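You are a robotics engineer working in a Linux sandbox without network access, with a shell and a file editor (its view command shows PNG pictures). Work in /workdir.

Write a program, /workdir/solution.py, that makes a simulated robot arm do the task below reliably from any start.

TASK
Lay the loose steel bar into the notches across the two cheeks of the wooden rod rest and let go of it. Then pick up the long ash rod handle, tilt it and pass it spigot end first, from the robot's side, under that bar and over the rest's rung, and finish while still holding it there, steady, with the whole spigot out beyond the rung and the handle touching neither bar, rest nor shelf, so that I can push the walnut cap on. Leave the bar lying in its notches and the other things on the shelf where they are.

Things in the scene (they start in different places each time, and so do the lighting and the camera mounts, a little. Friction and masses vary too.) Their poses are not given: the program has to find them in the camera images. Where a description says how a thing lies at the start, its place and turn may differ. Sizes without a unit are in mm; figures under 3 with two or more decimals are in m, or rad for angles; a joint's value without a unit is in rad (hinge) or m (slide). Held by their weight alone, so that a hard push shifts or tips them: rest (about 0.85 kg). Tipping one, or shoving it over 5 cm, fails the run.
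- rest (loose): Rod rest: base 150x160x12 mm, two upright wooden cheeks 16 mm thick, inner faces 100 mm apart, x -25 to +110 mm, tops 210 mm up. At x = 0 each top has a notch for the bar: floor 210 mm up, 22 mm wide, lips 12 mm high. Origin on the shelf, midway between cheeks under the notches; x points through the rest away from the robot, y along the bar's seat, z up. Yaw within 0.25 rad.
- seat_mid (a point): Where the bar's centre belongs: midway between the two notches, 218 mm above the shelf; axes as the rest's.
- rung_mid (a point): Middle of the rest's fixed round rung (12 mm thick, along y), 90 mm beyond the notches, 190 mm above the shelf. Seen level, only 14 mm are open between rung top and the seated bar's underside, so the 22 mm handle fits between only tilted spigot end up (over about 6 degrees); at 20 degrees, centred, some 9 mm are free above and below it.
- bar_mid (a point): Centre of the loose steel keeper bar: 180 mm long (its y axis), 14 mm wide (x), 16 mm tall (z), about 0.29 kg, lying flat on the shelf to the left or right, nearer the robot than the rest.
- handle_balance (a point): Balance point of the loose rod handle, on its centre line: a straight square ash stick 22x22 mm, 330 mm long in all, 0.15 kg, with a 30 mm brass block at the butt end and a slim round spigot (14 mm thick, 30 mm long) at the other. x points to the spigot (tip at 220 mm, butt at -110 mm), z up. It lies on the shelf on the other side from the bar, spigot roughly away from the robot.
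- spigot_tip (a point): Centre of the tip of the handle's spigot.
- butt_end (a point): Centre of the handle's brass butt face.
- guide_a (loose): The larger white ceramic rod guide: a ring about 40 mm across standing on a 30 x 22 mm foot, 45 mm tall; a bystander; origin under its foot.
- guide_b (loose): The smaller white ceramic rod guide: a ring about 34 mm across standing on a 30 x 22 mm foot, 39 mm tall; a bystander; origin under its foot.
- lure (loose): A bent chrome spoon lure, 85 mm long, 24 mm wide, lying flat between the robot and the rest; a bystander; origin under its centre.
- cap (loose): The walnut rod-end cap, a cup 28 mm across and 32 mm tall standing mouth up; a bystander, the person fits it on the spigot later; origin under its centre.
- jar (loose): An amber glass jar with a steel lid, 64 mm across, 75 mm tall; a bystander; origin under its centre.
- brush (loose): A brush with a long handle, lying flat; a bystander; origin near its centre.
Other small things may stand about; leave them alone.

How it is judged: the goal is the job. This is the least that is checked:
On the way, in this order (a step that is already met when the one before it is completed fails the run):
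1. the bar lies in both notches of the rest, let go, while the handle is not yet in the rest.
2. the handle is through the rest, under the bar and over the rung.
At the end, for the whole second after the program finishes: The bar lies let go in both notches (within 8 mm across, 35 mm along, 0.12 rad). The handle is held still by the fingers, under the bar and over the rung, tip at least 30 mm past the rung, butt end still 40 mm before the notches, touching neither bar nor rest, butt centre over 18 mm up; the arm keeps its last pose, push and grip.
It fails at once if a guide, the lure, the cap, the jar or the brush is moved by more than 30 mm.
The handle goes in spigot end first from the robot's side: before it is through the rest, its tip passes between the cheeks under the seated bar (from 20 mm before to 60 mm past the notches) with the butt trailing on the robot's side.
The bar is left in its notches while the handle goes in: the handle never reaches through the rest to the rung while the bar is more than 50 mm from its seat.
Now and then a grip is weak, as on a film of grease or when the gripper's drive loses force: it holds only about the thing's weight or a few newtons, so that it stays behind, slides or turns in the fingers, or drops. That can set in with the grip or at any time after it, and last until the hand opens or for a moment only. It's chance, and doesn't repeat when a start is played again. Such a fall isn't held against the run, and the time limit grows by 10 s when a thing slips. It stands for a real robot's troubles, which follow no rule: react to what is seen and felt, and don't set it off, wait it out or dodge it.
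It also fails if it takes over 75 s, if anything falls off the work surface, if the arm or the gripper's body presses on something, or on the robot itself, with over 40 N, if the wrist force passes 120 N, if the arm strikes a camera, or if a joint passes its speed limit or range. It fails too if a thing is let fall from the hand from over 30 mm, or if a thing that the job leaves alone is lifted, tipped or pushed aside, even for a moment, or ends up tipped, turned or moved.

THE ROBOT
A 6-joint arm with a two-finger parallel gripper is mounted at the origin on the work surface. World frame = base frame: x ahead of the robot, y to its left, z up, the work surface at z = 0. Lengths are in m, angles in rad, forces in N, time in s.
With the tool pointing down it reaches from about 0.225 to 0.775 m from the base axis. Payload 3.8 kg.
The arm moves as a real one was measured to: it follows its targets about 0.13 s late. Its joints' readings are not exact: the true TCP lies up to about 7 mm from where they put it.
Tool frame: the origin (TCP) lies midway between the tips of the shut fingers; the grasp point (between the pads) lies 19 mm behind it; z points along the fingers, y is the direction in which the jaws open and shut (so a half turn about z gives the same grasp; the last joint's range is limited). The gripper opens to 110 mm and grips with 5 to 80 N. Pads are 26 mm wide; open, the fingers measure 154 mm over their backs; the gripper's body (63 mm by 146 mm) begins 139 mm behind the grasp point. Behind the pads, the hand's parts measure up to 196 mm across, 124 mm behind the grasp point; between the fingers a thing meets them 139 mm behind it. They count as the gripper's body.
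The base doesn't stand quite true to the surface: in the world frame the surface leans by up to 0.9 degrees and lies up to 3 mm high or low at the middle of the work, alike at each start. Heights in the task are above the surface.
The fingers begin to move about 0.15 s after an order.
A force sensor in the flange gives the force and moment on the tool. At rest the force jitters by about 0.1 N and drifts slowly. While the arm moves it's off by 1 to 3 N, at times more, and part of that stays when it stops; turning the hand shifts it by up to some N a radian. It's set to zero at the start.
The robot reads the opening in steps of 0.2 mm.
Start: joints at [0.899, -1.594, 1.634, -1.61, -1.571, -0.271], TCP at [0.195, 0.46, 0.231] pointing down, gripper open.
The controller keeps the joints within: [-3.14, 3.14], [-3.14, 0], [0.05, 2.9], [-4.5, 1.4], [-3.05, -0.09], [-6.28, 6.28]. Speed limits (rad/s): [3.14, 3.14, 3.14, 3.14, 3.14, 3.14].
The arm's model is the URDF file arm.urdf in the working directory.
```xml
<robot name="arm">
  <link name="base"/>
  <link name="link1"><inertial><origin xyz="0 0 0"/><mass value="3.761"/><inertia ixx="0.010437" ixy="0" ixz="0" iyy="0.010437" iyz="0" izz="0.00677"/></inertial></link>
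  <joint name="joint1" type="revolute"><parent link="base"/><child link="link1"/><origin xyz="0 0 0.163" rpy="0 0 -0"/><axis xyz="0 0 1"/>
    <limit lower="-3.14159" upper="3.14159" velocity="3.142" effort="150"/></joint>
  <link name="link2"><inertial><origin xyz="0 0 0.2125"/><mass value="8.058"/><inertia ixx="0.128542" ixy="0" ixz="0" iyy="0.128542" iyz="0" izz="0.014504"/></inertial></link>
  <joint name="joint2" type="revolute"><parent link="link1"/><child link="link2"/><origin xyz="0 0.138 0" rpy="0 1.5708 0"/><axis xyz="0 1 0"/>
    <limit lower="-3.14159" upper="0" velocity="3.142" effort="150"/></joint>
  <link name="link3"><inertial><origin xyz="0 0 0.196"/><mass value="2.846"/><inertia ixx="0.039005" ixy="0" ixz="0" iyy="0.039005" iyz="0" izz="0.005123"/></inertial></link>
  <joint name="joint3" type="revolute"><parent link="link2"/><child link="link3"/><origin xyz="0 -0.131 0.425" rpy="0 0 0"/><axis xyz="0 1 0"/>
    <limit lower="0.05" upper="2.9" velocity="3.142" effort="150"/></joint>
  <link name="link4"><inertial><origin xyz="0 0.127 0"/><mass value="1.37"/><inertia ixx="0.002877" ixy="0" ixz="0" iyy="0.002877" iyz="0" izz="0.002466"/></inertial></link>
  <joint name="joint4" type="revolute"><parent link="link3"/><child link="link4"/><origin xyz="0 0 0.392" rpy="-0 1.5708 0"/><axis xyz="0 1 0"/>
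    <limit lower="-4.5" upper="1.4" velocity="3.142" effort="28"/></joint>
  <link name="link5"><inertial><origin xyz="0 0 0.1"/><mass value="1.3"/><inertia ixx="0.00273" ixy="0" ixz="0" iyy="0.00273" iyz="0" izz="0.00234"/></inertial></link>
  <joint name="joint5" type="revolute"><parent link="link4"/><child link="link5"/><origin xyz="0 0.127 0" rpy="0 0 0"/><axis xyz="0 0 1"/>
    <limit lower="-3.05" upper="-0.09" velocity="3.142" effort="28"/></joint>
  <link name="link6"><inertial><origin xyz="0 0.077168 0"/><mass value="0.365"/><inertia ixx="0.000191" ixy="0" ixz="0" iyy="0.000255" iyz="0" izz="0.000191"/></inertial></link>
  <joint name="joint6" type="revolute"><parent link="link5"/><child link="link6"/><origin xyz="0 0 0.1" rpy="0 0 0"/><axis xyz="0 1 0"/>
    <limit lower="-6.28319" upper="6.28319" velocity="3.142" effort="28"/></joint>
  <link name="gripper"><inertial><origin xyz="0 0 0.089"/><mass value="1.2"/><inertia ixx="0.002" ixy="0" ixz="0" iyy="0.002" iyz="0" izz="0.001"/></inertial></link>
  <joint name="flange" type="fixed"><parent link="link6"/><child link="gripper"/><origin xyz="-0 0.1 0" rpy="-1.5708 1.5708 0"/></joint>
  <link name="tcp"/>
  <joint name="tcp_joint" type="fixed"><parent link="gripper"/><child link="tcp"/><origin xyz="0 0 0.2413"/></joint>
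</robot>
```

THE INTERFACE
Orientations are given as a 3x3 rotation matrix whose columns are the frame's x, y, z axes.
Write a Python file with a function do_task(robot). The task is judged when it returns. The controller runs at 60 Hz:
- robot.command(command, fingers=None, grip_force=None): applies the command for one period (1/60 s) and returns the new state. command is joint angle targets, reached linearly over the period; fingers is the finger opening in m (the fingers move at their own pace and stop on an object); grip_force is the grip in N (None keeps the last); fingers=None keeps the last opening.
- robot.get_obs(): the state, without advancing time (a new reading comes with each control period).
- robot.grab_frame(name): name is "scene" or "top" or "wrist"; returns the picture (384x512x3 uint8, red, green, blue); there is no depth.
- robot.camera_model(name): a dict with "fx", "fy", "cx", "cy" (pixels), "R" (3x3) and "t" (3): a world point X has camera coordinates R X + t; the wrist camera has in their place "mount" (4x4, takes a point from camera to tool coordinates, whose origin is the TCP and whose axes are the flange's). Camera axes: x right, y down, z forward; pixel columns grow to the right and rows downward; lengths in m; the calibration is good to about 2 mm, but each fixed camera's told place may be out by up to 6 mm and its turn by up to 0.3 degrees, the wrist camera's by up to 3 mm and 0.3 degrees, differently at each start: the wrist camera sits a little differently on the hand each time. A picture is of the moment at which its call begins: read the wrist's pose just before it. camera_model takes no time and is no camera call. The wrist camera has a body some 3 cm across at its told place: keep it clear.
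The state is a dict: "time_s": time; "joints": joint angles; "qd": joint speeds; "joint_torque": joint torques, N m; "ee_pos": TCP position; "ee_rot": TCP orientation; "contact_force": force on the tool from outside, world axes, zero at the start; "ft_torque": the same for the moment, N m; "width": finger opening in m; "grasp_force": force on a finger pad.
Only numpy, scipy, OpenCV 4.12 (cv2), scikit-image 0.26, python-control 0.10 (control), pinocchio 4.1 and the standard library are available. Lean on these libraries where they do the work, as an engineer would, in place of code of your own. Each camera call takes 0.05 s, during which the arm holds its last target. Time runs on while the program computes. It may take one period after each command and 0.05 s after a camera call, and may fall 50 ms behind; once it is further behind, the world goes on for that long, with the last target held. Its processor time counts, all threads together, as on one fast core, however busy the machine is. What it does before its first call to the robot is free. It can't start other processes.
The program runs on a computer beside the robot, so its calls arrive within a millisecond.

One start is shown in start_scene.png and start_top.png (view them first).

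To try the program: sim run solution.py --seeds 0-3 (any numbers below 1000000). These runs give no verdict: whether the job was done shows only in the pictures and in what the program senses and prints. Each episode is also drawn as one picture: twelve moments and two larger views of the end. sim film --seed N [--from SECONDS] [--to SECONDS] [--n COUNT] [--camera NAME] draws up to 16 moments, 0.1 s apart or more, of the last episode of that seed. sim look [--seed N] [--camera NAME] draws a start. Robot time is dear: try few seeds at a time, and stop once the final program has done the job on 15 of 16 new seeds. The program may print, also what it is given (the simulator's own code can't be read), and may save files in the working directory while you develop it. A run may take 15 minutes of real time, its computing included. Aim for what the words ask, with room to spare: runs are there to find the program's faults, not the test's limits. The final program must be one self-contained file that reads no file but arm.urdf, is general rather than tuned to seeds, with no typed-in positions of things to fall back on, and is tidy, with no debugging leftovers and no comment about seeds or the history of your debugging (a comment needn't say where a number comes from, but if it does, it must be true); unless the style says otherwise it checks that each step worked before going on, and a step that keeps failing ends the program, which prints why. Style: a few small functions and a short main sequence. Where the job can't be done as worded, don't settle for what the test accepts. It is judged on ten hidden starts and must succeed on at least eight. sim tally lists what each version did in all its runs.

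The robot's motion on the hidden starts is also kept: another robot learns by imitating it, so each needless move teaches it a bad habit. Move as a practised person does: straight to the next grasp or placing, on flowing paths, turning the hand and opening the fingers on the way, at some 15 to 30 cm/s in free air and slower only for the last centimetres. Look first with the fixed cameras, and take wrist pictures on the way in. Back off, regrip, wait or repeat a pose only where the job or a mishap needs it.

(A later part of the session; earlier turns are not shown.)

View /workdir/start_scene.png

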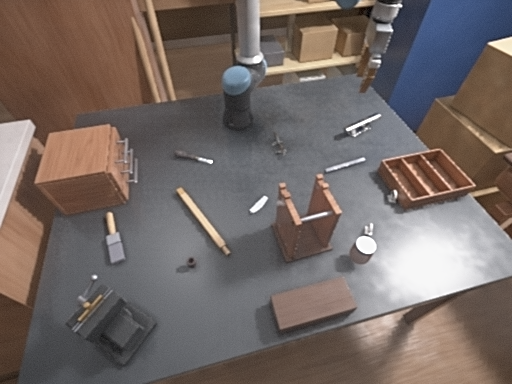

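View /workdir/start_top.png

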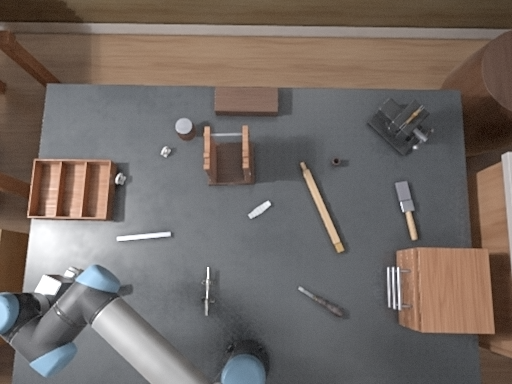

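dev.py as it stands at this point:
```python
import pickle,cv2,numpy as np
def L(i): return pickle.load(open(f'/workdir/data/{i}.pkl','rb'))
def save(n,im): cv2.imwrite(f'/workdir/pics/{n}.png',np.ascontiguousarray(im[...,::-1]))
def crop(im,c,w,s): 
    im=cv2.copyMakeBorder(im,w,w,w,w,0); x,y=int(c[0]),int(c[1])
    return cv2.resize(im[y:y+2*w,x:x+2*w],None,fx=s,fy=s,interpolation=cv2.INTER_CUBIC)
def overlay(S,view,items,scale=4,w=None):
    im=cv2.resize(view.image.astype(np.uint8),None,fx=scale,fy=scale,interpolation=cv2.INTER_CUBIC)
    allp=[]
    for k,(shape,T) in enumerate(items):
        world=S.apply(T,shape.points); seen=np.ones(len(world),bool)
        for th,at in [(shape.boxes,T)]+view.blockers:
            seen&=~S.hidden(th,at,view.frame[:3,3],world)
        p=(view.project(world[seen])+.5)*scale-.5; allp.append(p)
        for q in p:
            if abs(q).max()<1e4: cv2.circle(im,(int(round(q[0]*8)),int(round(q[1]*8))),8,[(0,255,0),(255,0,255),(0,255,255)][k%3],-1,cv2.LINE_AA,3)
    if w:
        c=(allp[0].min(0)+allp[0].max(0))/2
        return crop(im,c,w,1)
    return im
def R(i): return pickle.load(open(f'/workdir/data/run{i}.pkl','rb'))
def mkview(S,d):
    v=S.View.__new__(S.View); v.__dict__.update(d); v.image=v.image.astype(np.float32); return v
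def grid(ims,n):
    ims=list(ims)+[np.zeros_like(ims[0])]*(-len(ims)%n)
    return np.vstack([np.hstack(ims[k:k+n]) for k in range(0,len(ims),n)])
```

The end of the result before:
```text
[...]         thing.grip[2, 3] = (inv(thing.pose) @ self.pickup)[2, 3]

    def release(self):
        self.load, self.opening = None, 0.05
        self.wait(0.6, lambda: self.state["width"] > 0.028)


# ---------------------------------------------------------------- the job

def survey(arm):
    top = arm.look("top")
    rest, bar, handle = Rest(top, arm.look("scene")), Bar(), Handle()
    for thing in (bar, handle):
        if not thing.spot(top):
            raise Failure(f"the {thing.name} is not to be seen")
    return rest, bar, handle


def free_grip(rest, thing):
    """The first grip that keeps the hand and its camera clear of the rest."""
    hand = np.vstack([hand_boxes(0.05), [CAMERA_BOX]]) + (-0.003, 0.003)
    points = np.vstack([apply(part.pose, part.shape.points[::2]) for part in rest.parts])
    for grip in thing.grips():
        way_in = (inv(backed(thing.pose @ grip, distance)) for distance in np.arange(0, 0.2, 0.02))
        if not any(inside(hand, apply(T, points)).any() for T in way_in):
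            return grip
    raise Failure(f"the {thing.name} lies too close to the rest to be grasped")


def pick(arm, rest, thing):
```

```bash
cd /workdir; sim run solution.py --seeds 100-107 | tee v1.txt
```

```text
seed 100: ran (16.97 s, 0.38 s of it while the program computed)
  peaks (forces smoothed over 0.04 s; joint_speed as a share of its limit): {'wrist_N': 12.51, 'joint_speed': 0.32}
  printed:
    Done: the bar lies in its notches and the handle is held through the rest.
seed 101: ran (19.03 s, 0.43 s of it while the program computed)
  peaks (forces smoothed over 0.04 s; joint_speed as a share of its limit): {'wrist_N': 13.85, 'joint_speed': 0.43}
  printed:
    Done: the bar lies in its notches and the handle is held through the rest.
seed 102: ran (16.91 s, 0.39 s of it while the program computed)
  peaks (forces smoothed over 0.04 s; joint_speed as a share of its limit): {'wrist_N': 13.41, 'joint_speed': 0.35}
  printed:
    Done: the bar lies in its notches and the handle is held through the rest.
seed 103: ran (17.62 s, 0.41 s of it while the program computed)
  peaks (forces smoothed over 0.04 s; joint_speed as a share of its limit): {'wrist_N': 13.21, 'joint_speed': 0.45}
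  printed:
    Done: the bar lies in its notches and the handle is held through the rest.
seed 104: ran (18.03 s, 0.43 s of it while the program computed)
  peaks (forces smoothed over 0.04 s; joint_speed as a share of its limit): {'wrist_N': 13.69, 'joint_speed': 0.46}
  printed:
    Done: the bar lies in its notches and the handle is held through the rest.
seed 105: ran (18.57 s, 0.25 s of it while the program computed)
  peaks (forces smoothed over 0.04 s; joint_speed as a share of its limit): {'wrist_N': 12.19, 'joint_speed': 0.42}
  printed:
    Done: the bar lies in its notches and the handle is held through the rest.
seed 106: ran (16.97 s, 0.38 s of it while the program computed)
  peaks (forces smoothed over 0.04 s; joint_speed as a share of its limit): {'wrist_N': 12.1, 'joint_speed': 0.23}
  printed:
    Done: the bar lies in its notches and the handle is held through the rest.
seed 107: ran (16.82 s, 0.41 s of it while the program computed)
  peaks (forces smoothed over 0.04 s; joint_speed as a share of its limit): {'wrist_N': 12.8, 'joint_speed': 0.5}
  printed:
    Done: the bar lies in its notches and the handle is held through the rest.
seed 100 drawn, picture: /workdir/pics/film_70_100.png
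seed 101 drawn, picture: /workdir/pics/film_70_101.png
seed 102 drawn, picture: /workdir/pics/film_70_102.png
seed 103 drawn, picture: /workdir/pics/film_70_103.png
seed 104 drawn, picture: /workdir/pics/film_70_104.png
seed 105 drawn, picture: /workdir/pics/film_70_105.png
seed 106 drawn, picture: /workdir/pics/film_70_106.png
seed 107 drawn, picture: /workdir/pics/film_70_107.png
8 run
```

```bash
cd /workdir; sim run solution.py --seeds 108-115 | tee v2.txt | grep -v drawn; python3 - <<'E'
import cv2,glob,numpy as np
from dev import grid
for k,rng in enumerate((range(100,108),range(108,116))):
    ims=[cv2.resize(cv2.imread(glob.glob(f'pics/film_*_{s}.png')[0])[675:],None,fx=.8,fy=.8,interpolation=cv2.INTER_AREA) for s in rng]
    cv2.imwrite(f'pics/end{k}.png',grid(ims,2))
E
```

View /workdir/pics/end0.png

View /workdir/pics/end1.png

```text
seed 108: ran (28.03 s, 0.43 s of it while the program computed)
  peaks (forces smoothed over 0.04 s; joint_speed as a share of its limit): {'wrist_N': 14.9, 'joint_speed': 0.5}
  printed:
    Trying again: the handle has shifted in the fingers.
    Done: the bar lies in its notches and the handle is held through the rest.
seed 109: ran (19.04 s, 0.38 s of it while the program computed)
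  peaks (forces smoothed over 0.04 s; joint_speed as a share of its limit): {'wrist_N': 11.78, 'joint_speed': 0.41}
  printed:
    Done: the bar lies in its notches and the handle is held through the rest.
seed 110: ran (17.06 s, 0.38 s of it while the program computed)
  peaks (forces smoothed over 0.04 s; joint_speed as a share of its limit): {'wrist_N': 13.95, 'joint_speed': 0.26}
  printed:
    Done: the bar lies in its notches and the handle is held through the rest.
seed 111: ran (18.45 s, 0.33 s of it while the program computed)
  peaks (forces smoothed over 0.04 s; joint_speed as a share of its limit): {'wrist_N': 10.61, 'joint_speed': 0.49}
  printed:
    Done: the bar lies in its notches and the handle is held through the rest.
seed 112: ran (18.72 s, 0.39 s of it while the program computed)
  peaks (forces smoothed over 0.04 s; joint_speed as a share of its limit): {'wrist_N': 13.28, 'joint_speed': 0.55}
  printed:
    Done: the bar lies in its notches and the handle is held through the rest.
seed 113: ran (16.43 s, 0.33 s of it while the program computed)
  peaks (forces smoothed over 0.04 s; joint_speed as a share of its limit): {'wrist_N': 13.23, 'joint_speed': 0.28}
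  printed:
    Done: the bar lies in its notches and the handle is held through the rest.
seed 114: ran (18.51 s, 0.41 s of it while the program computed)
  peaks (forces smoothed over 0.04 s; joint_speed as a share of its limit): {'wrist_N': 13.69, 'joint_speed': 0.39}
  printed:
    Done: the bar lies in its notches and the handle is held through the rest.
seed 115: ran (16.72 s, 0.41 s of it while the program computed)
  peaks (forces smoothed over 0.04 s; joint_speed as a share of its limit): {'wrist_N': 13.96, 'joint_speed': 0.33}
  printed:
    Done: the bar lies in its notches and the handle is held through the rest.
8 run
```

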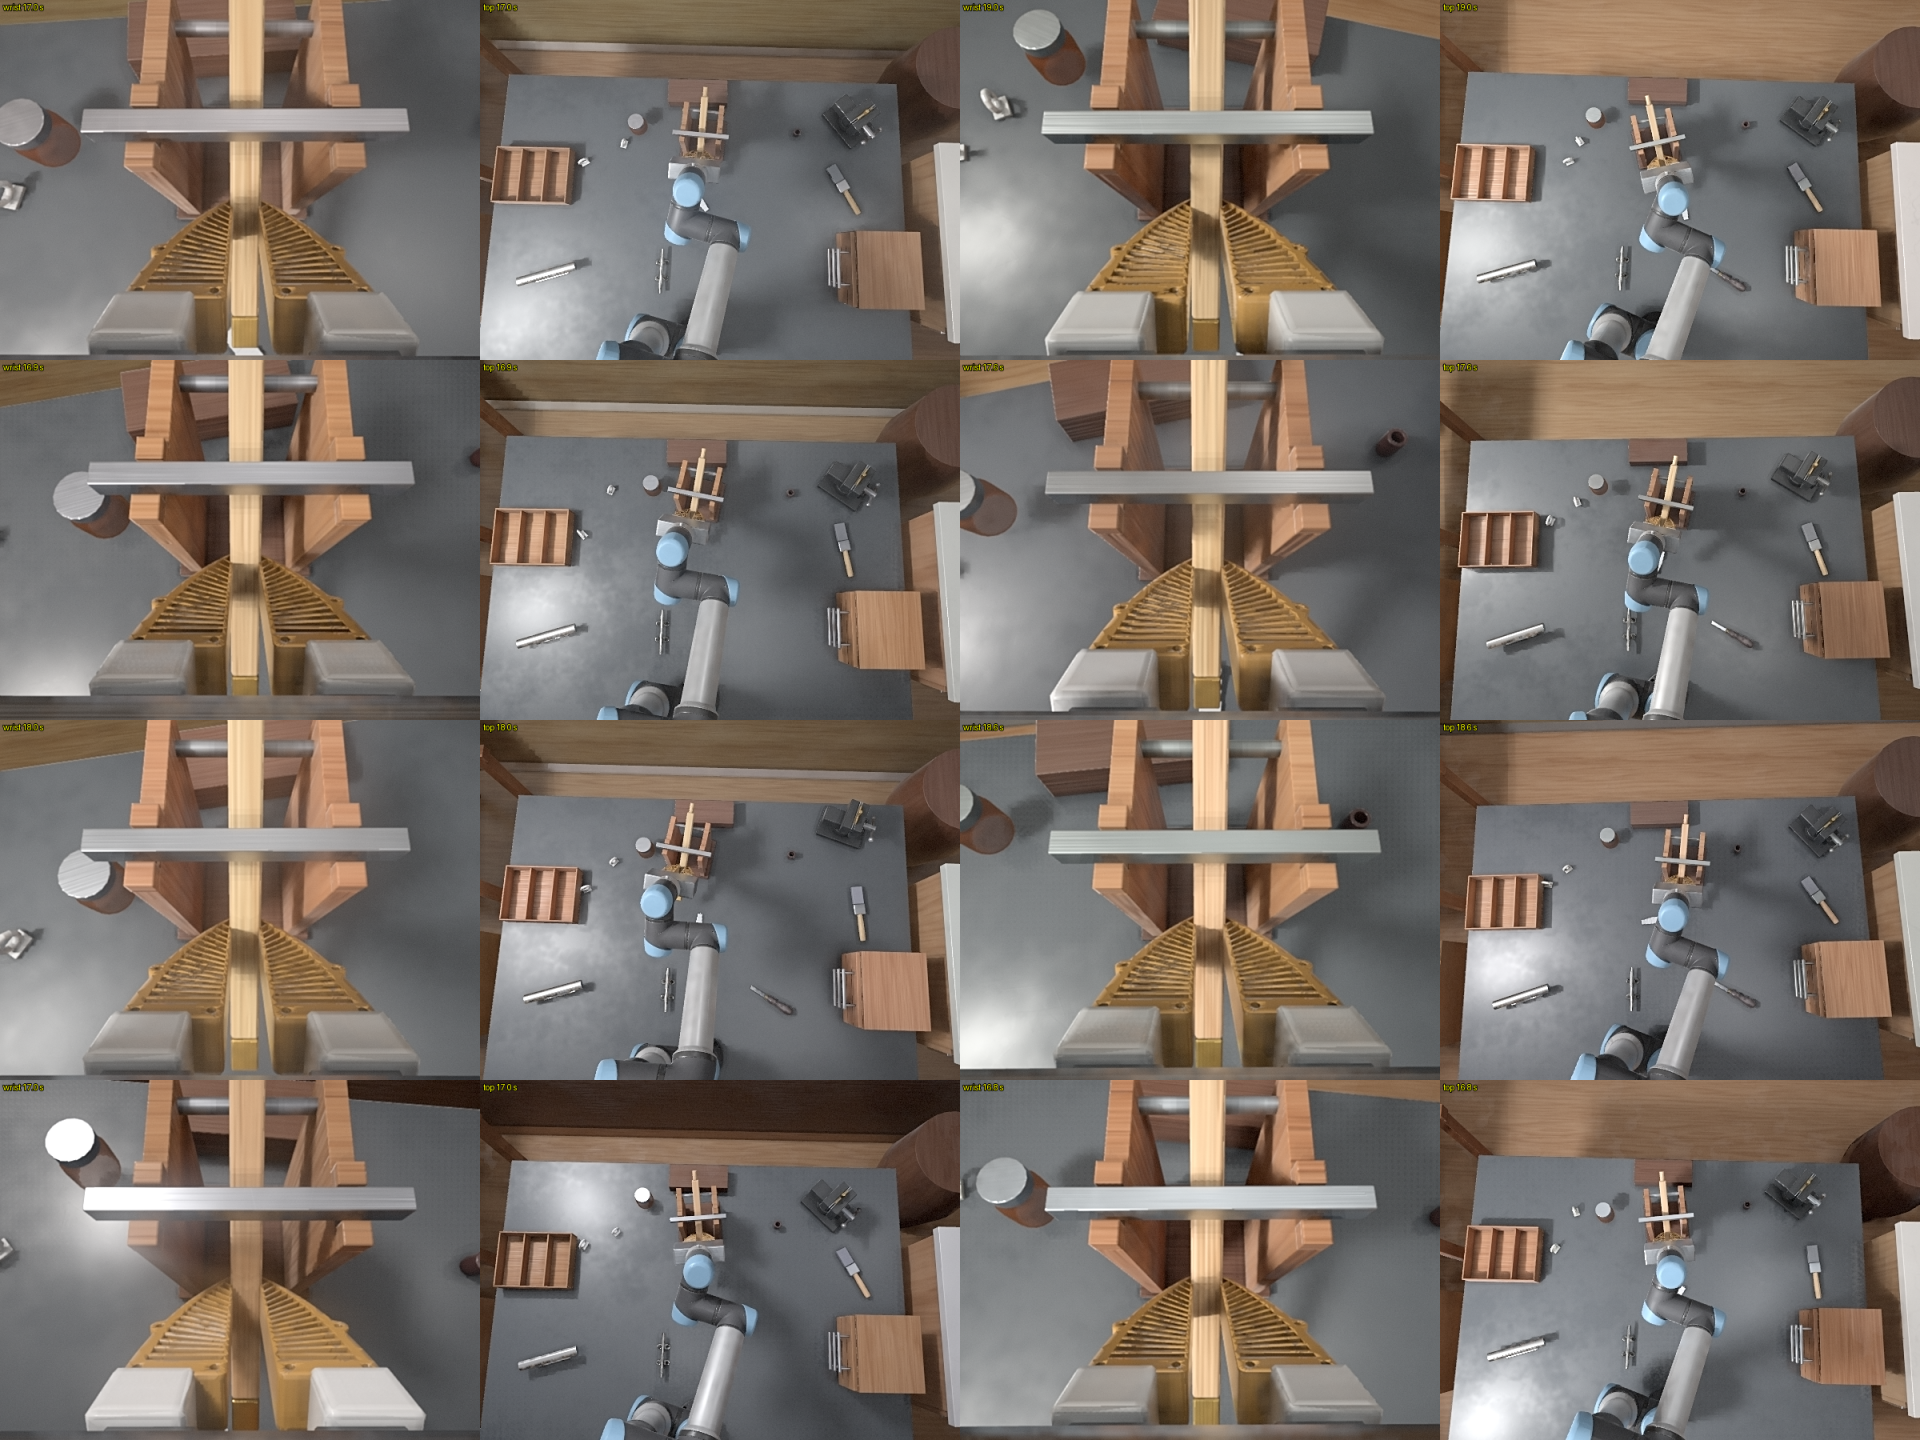

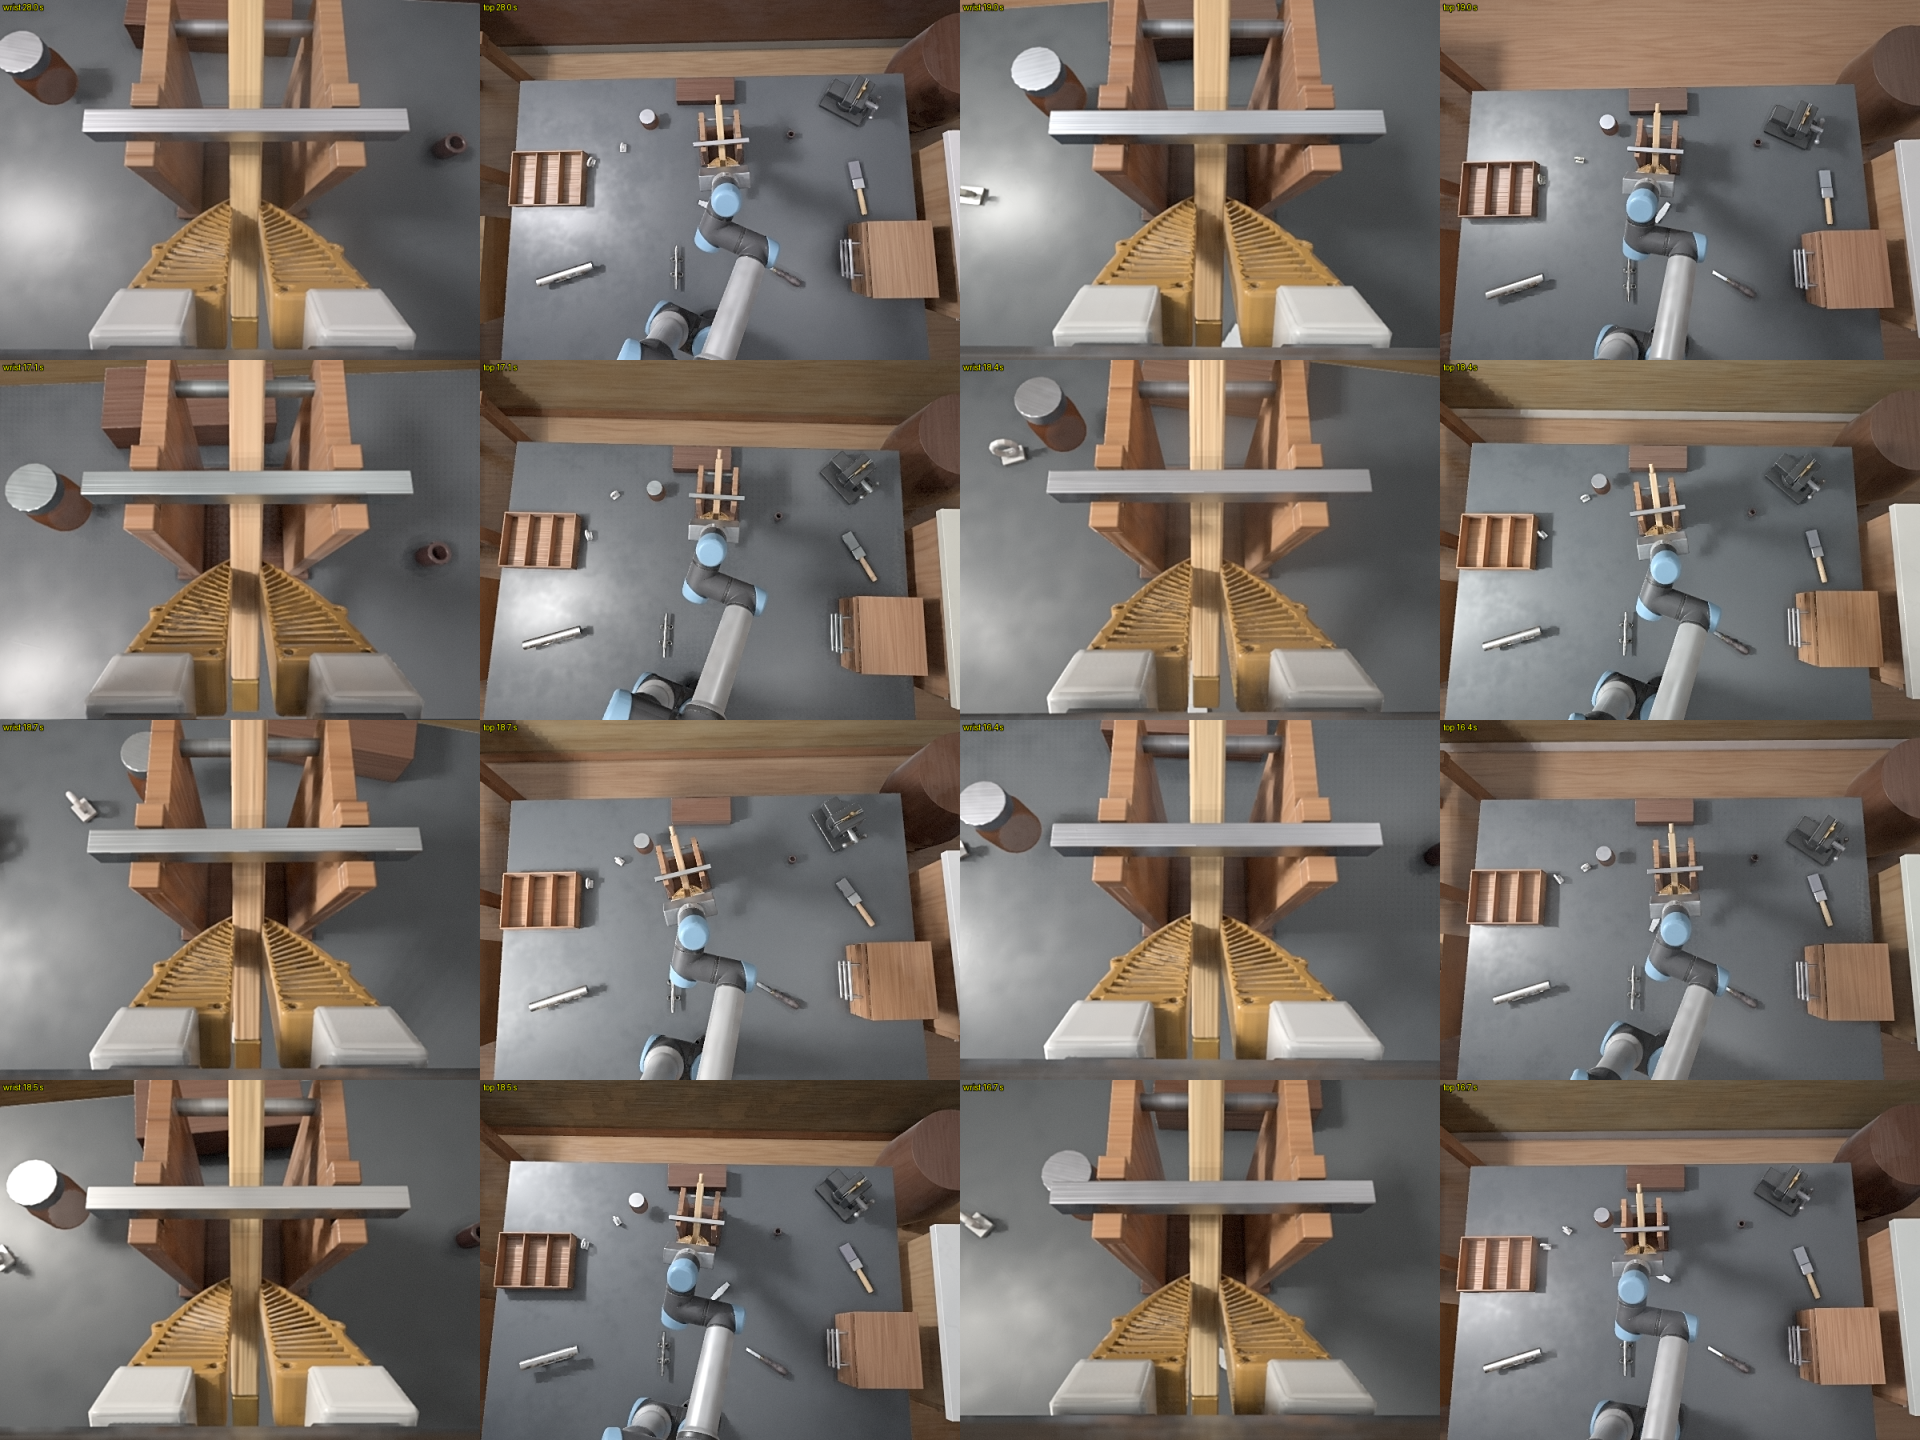

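```bash
cd /workdir; sim film --seed 108 --from 11.4 --to 15.2 --n 12 --camera wrist; sim tally solution.py | tail -8
```

View /workdir/pics/part_2_108.png

```text
picture: /workdir/pics/part_2_108.png
version 7, devrun.py: 8 runs, on seeds 6-13; peak wrist force 11 N, highest fall 0 mm, largest shift of a thing to be left alone 0 mm
version 8, devrun.py: 3 runs, on seeds 6,11-12; peak wrist force 15 N, highest fall 0 mm, largest shift of a thing to be left alone 0 mm
version 9, devrun.py: 1 runs, on seeds 14; peak wrist force 26 N, highest fall 0 mm, largest shift of a thing to be left alone 0 mm
version 10, devrun.py: 1 runs, on seeds 15; peak wrist force 20 N, highest fall 11 mm, largest shift of a thing to be left alone 0 mm
version 11, devrun.py: 1 runs, on seeds 16; peak wrist force 11 N, highest fall 225 mm, largest shift of a thing to be left alone 0 mm
version 12, devrun.py: 1 runs, on seeds 17; peak wrist force 14 N, highest fall 92 mm, largest shift of a thing to be left alone 0 mm
version 13, devrun.py: 1 runs, on seeds 16; peak wrist force 11 N, highest fall 36 mm, largest shift of a thing to be left alone 0 mm
version 14, solution.py as it stands: 16 runs, on seeds 100-115; peak wrist force 15 N, highest fall 0 mm, largest shift of a thing to be left alone 0 mm
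```

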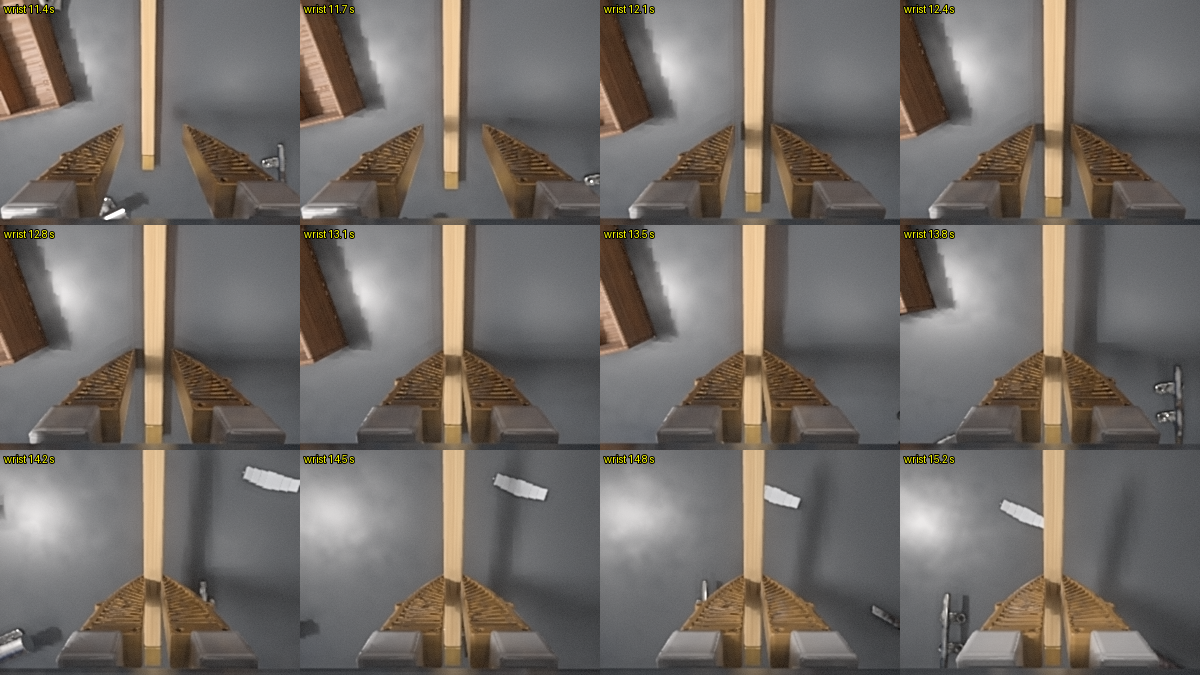

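```bash
cd /workdir; python3 - <<'E'
import cv2,numpy as np
im=cv2.imread('pics/part_2_108.png').astype(float)
for k in range(5,12):
    r,c=divmod(k,4); t=im[r*225+185:r*225+212,c*300+150:c*300+157,0].mean(1); d=np.maximum(-np.diff(t),0); i=d.argmax(); w=d[i-1:i+2]
    print(k,round(185+(w@np.arange(i-1,i+2))/w.sum(),2))
E
sim tally | cut -c1-170; mkdir -p dev; mv t[0-9]*.py dev.py ed.py vis.py mot.py rec.py hook.py cap.py devrun.py *.sh *.txt data dev/; rm -rf __pycache__; ls
```

```text
5 198.13
6 198.15
7 198.15
8 195.14
9 195.08
10 195.0
11 194.91
versions 1-2: 40 runs
version 3, devrun.py: 1 runs, on seeds 0; peak wrist force 5 N, highest fall 0 mm, largest shift of a thing to be left alone 0 mm
version 4, devrun.py: 3 runs, on seeds 1-3; peak wrist force 8 N, highest fall 0 mm, largest shift of a thing to be left alone 0 mm
version 5, devrun.py: 1 runs, on seeds 4; peak wrist force 13 N, highest fall 181 mm, largest shift of a thing to be left alone 0 mm
version 6, devrun.py: 1 runs, on seeds 5; peak wrist force 9 N, highest fall 192 mm, largest shift of a thing to be left alone 245 mm
version 7, devrun.py: 8 runs, on seeds 6-13; peak wrist force 11 N, highest fall 0 mm, largest shift of a thing to be left alone 0 mm
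version 8, devrun.py: 3 runs, on seeds 6,11-12; peak wrist force 15 N, highest fall 0 mm, largest shift of a thing to be left alone 0 mm
version 9, devrun.py: 1 runs, on seeds 14; peak wrist force 26 N, highest fall 0 mm, largest shift of a thing to be left alone 0 mm
version 10, devrun.py: 1 runs, on seeds 15; peak wrist force 20 N, highest fall 11 mm, largest shift of a thing to be left alone 0 mm
version 11, devrun.py: 1 runs, on seeds 16; peak wrist force 11 N, highest fall 225 mm, largest shift of a thing to be left alone 0 mm
version 12, devrun.py: 1 runs, on seeds 17; peak wrist force 14 N, highest fall 92 mm, largest shift of a thing to be left alone 0 mm
version 13, devrun.py: 1 runs, on seeds 16; peak wrist force 11 N, highest fall 36 mm, largest shift of a thing to be left alone 0 mm
version 14, solution.py as it stands: 16 runs, on seeds 100-115; peak wrist force 15 N, highest fall 0 mm, largest shift of a thing to be left alone 0 mm
arm.urdf
dev
pics
solution.py
start_scene.png
start_top.png
```

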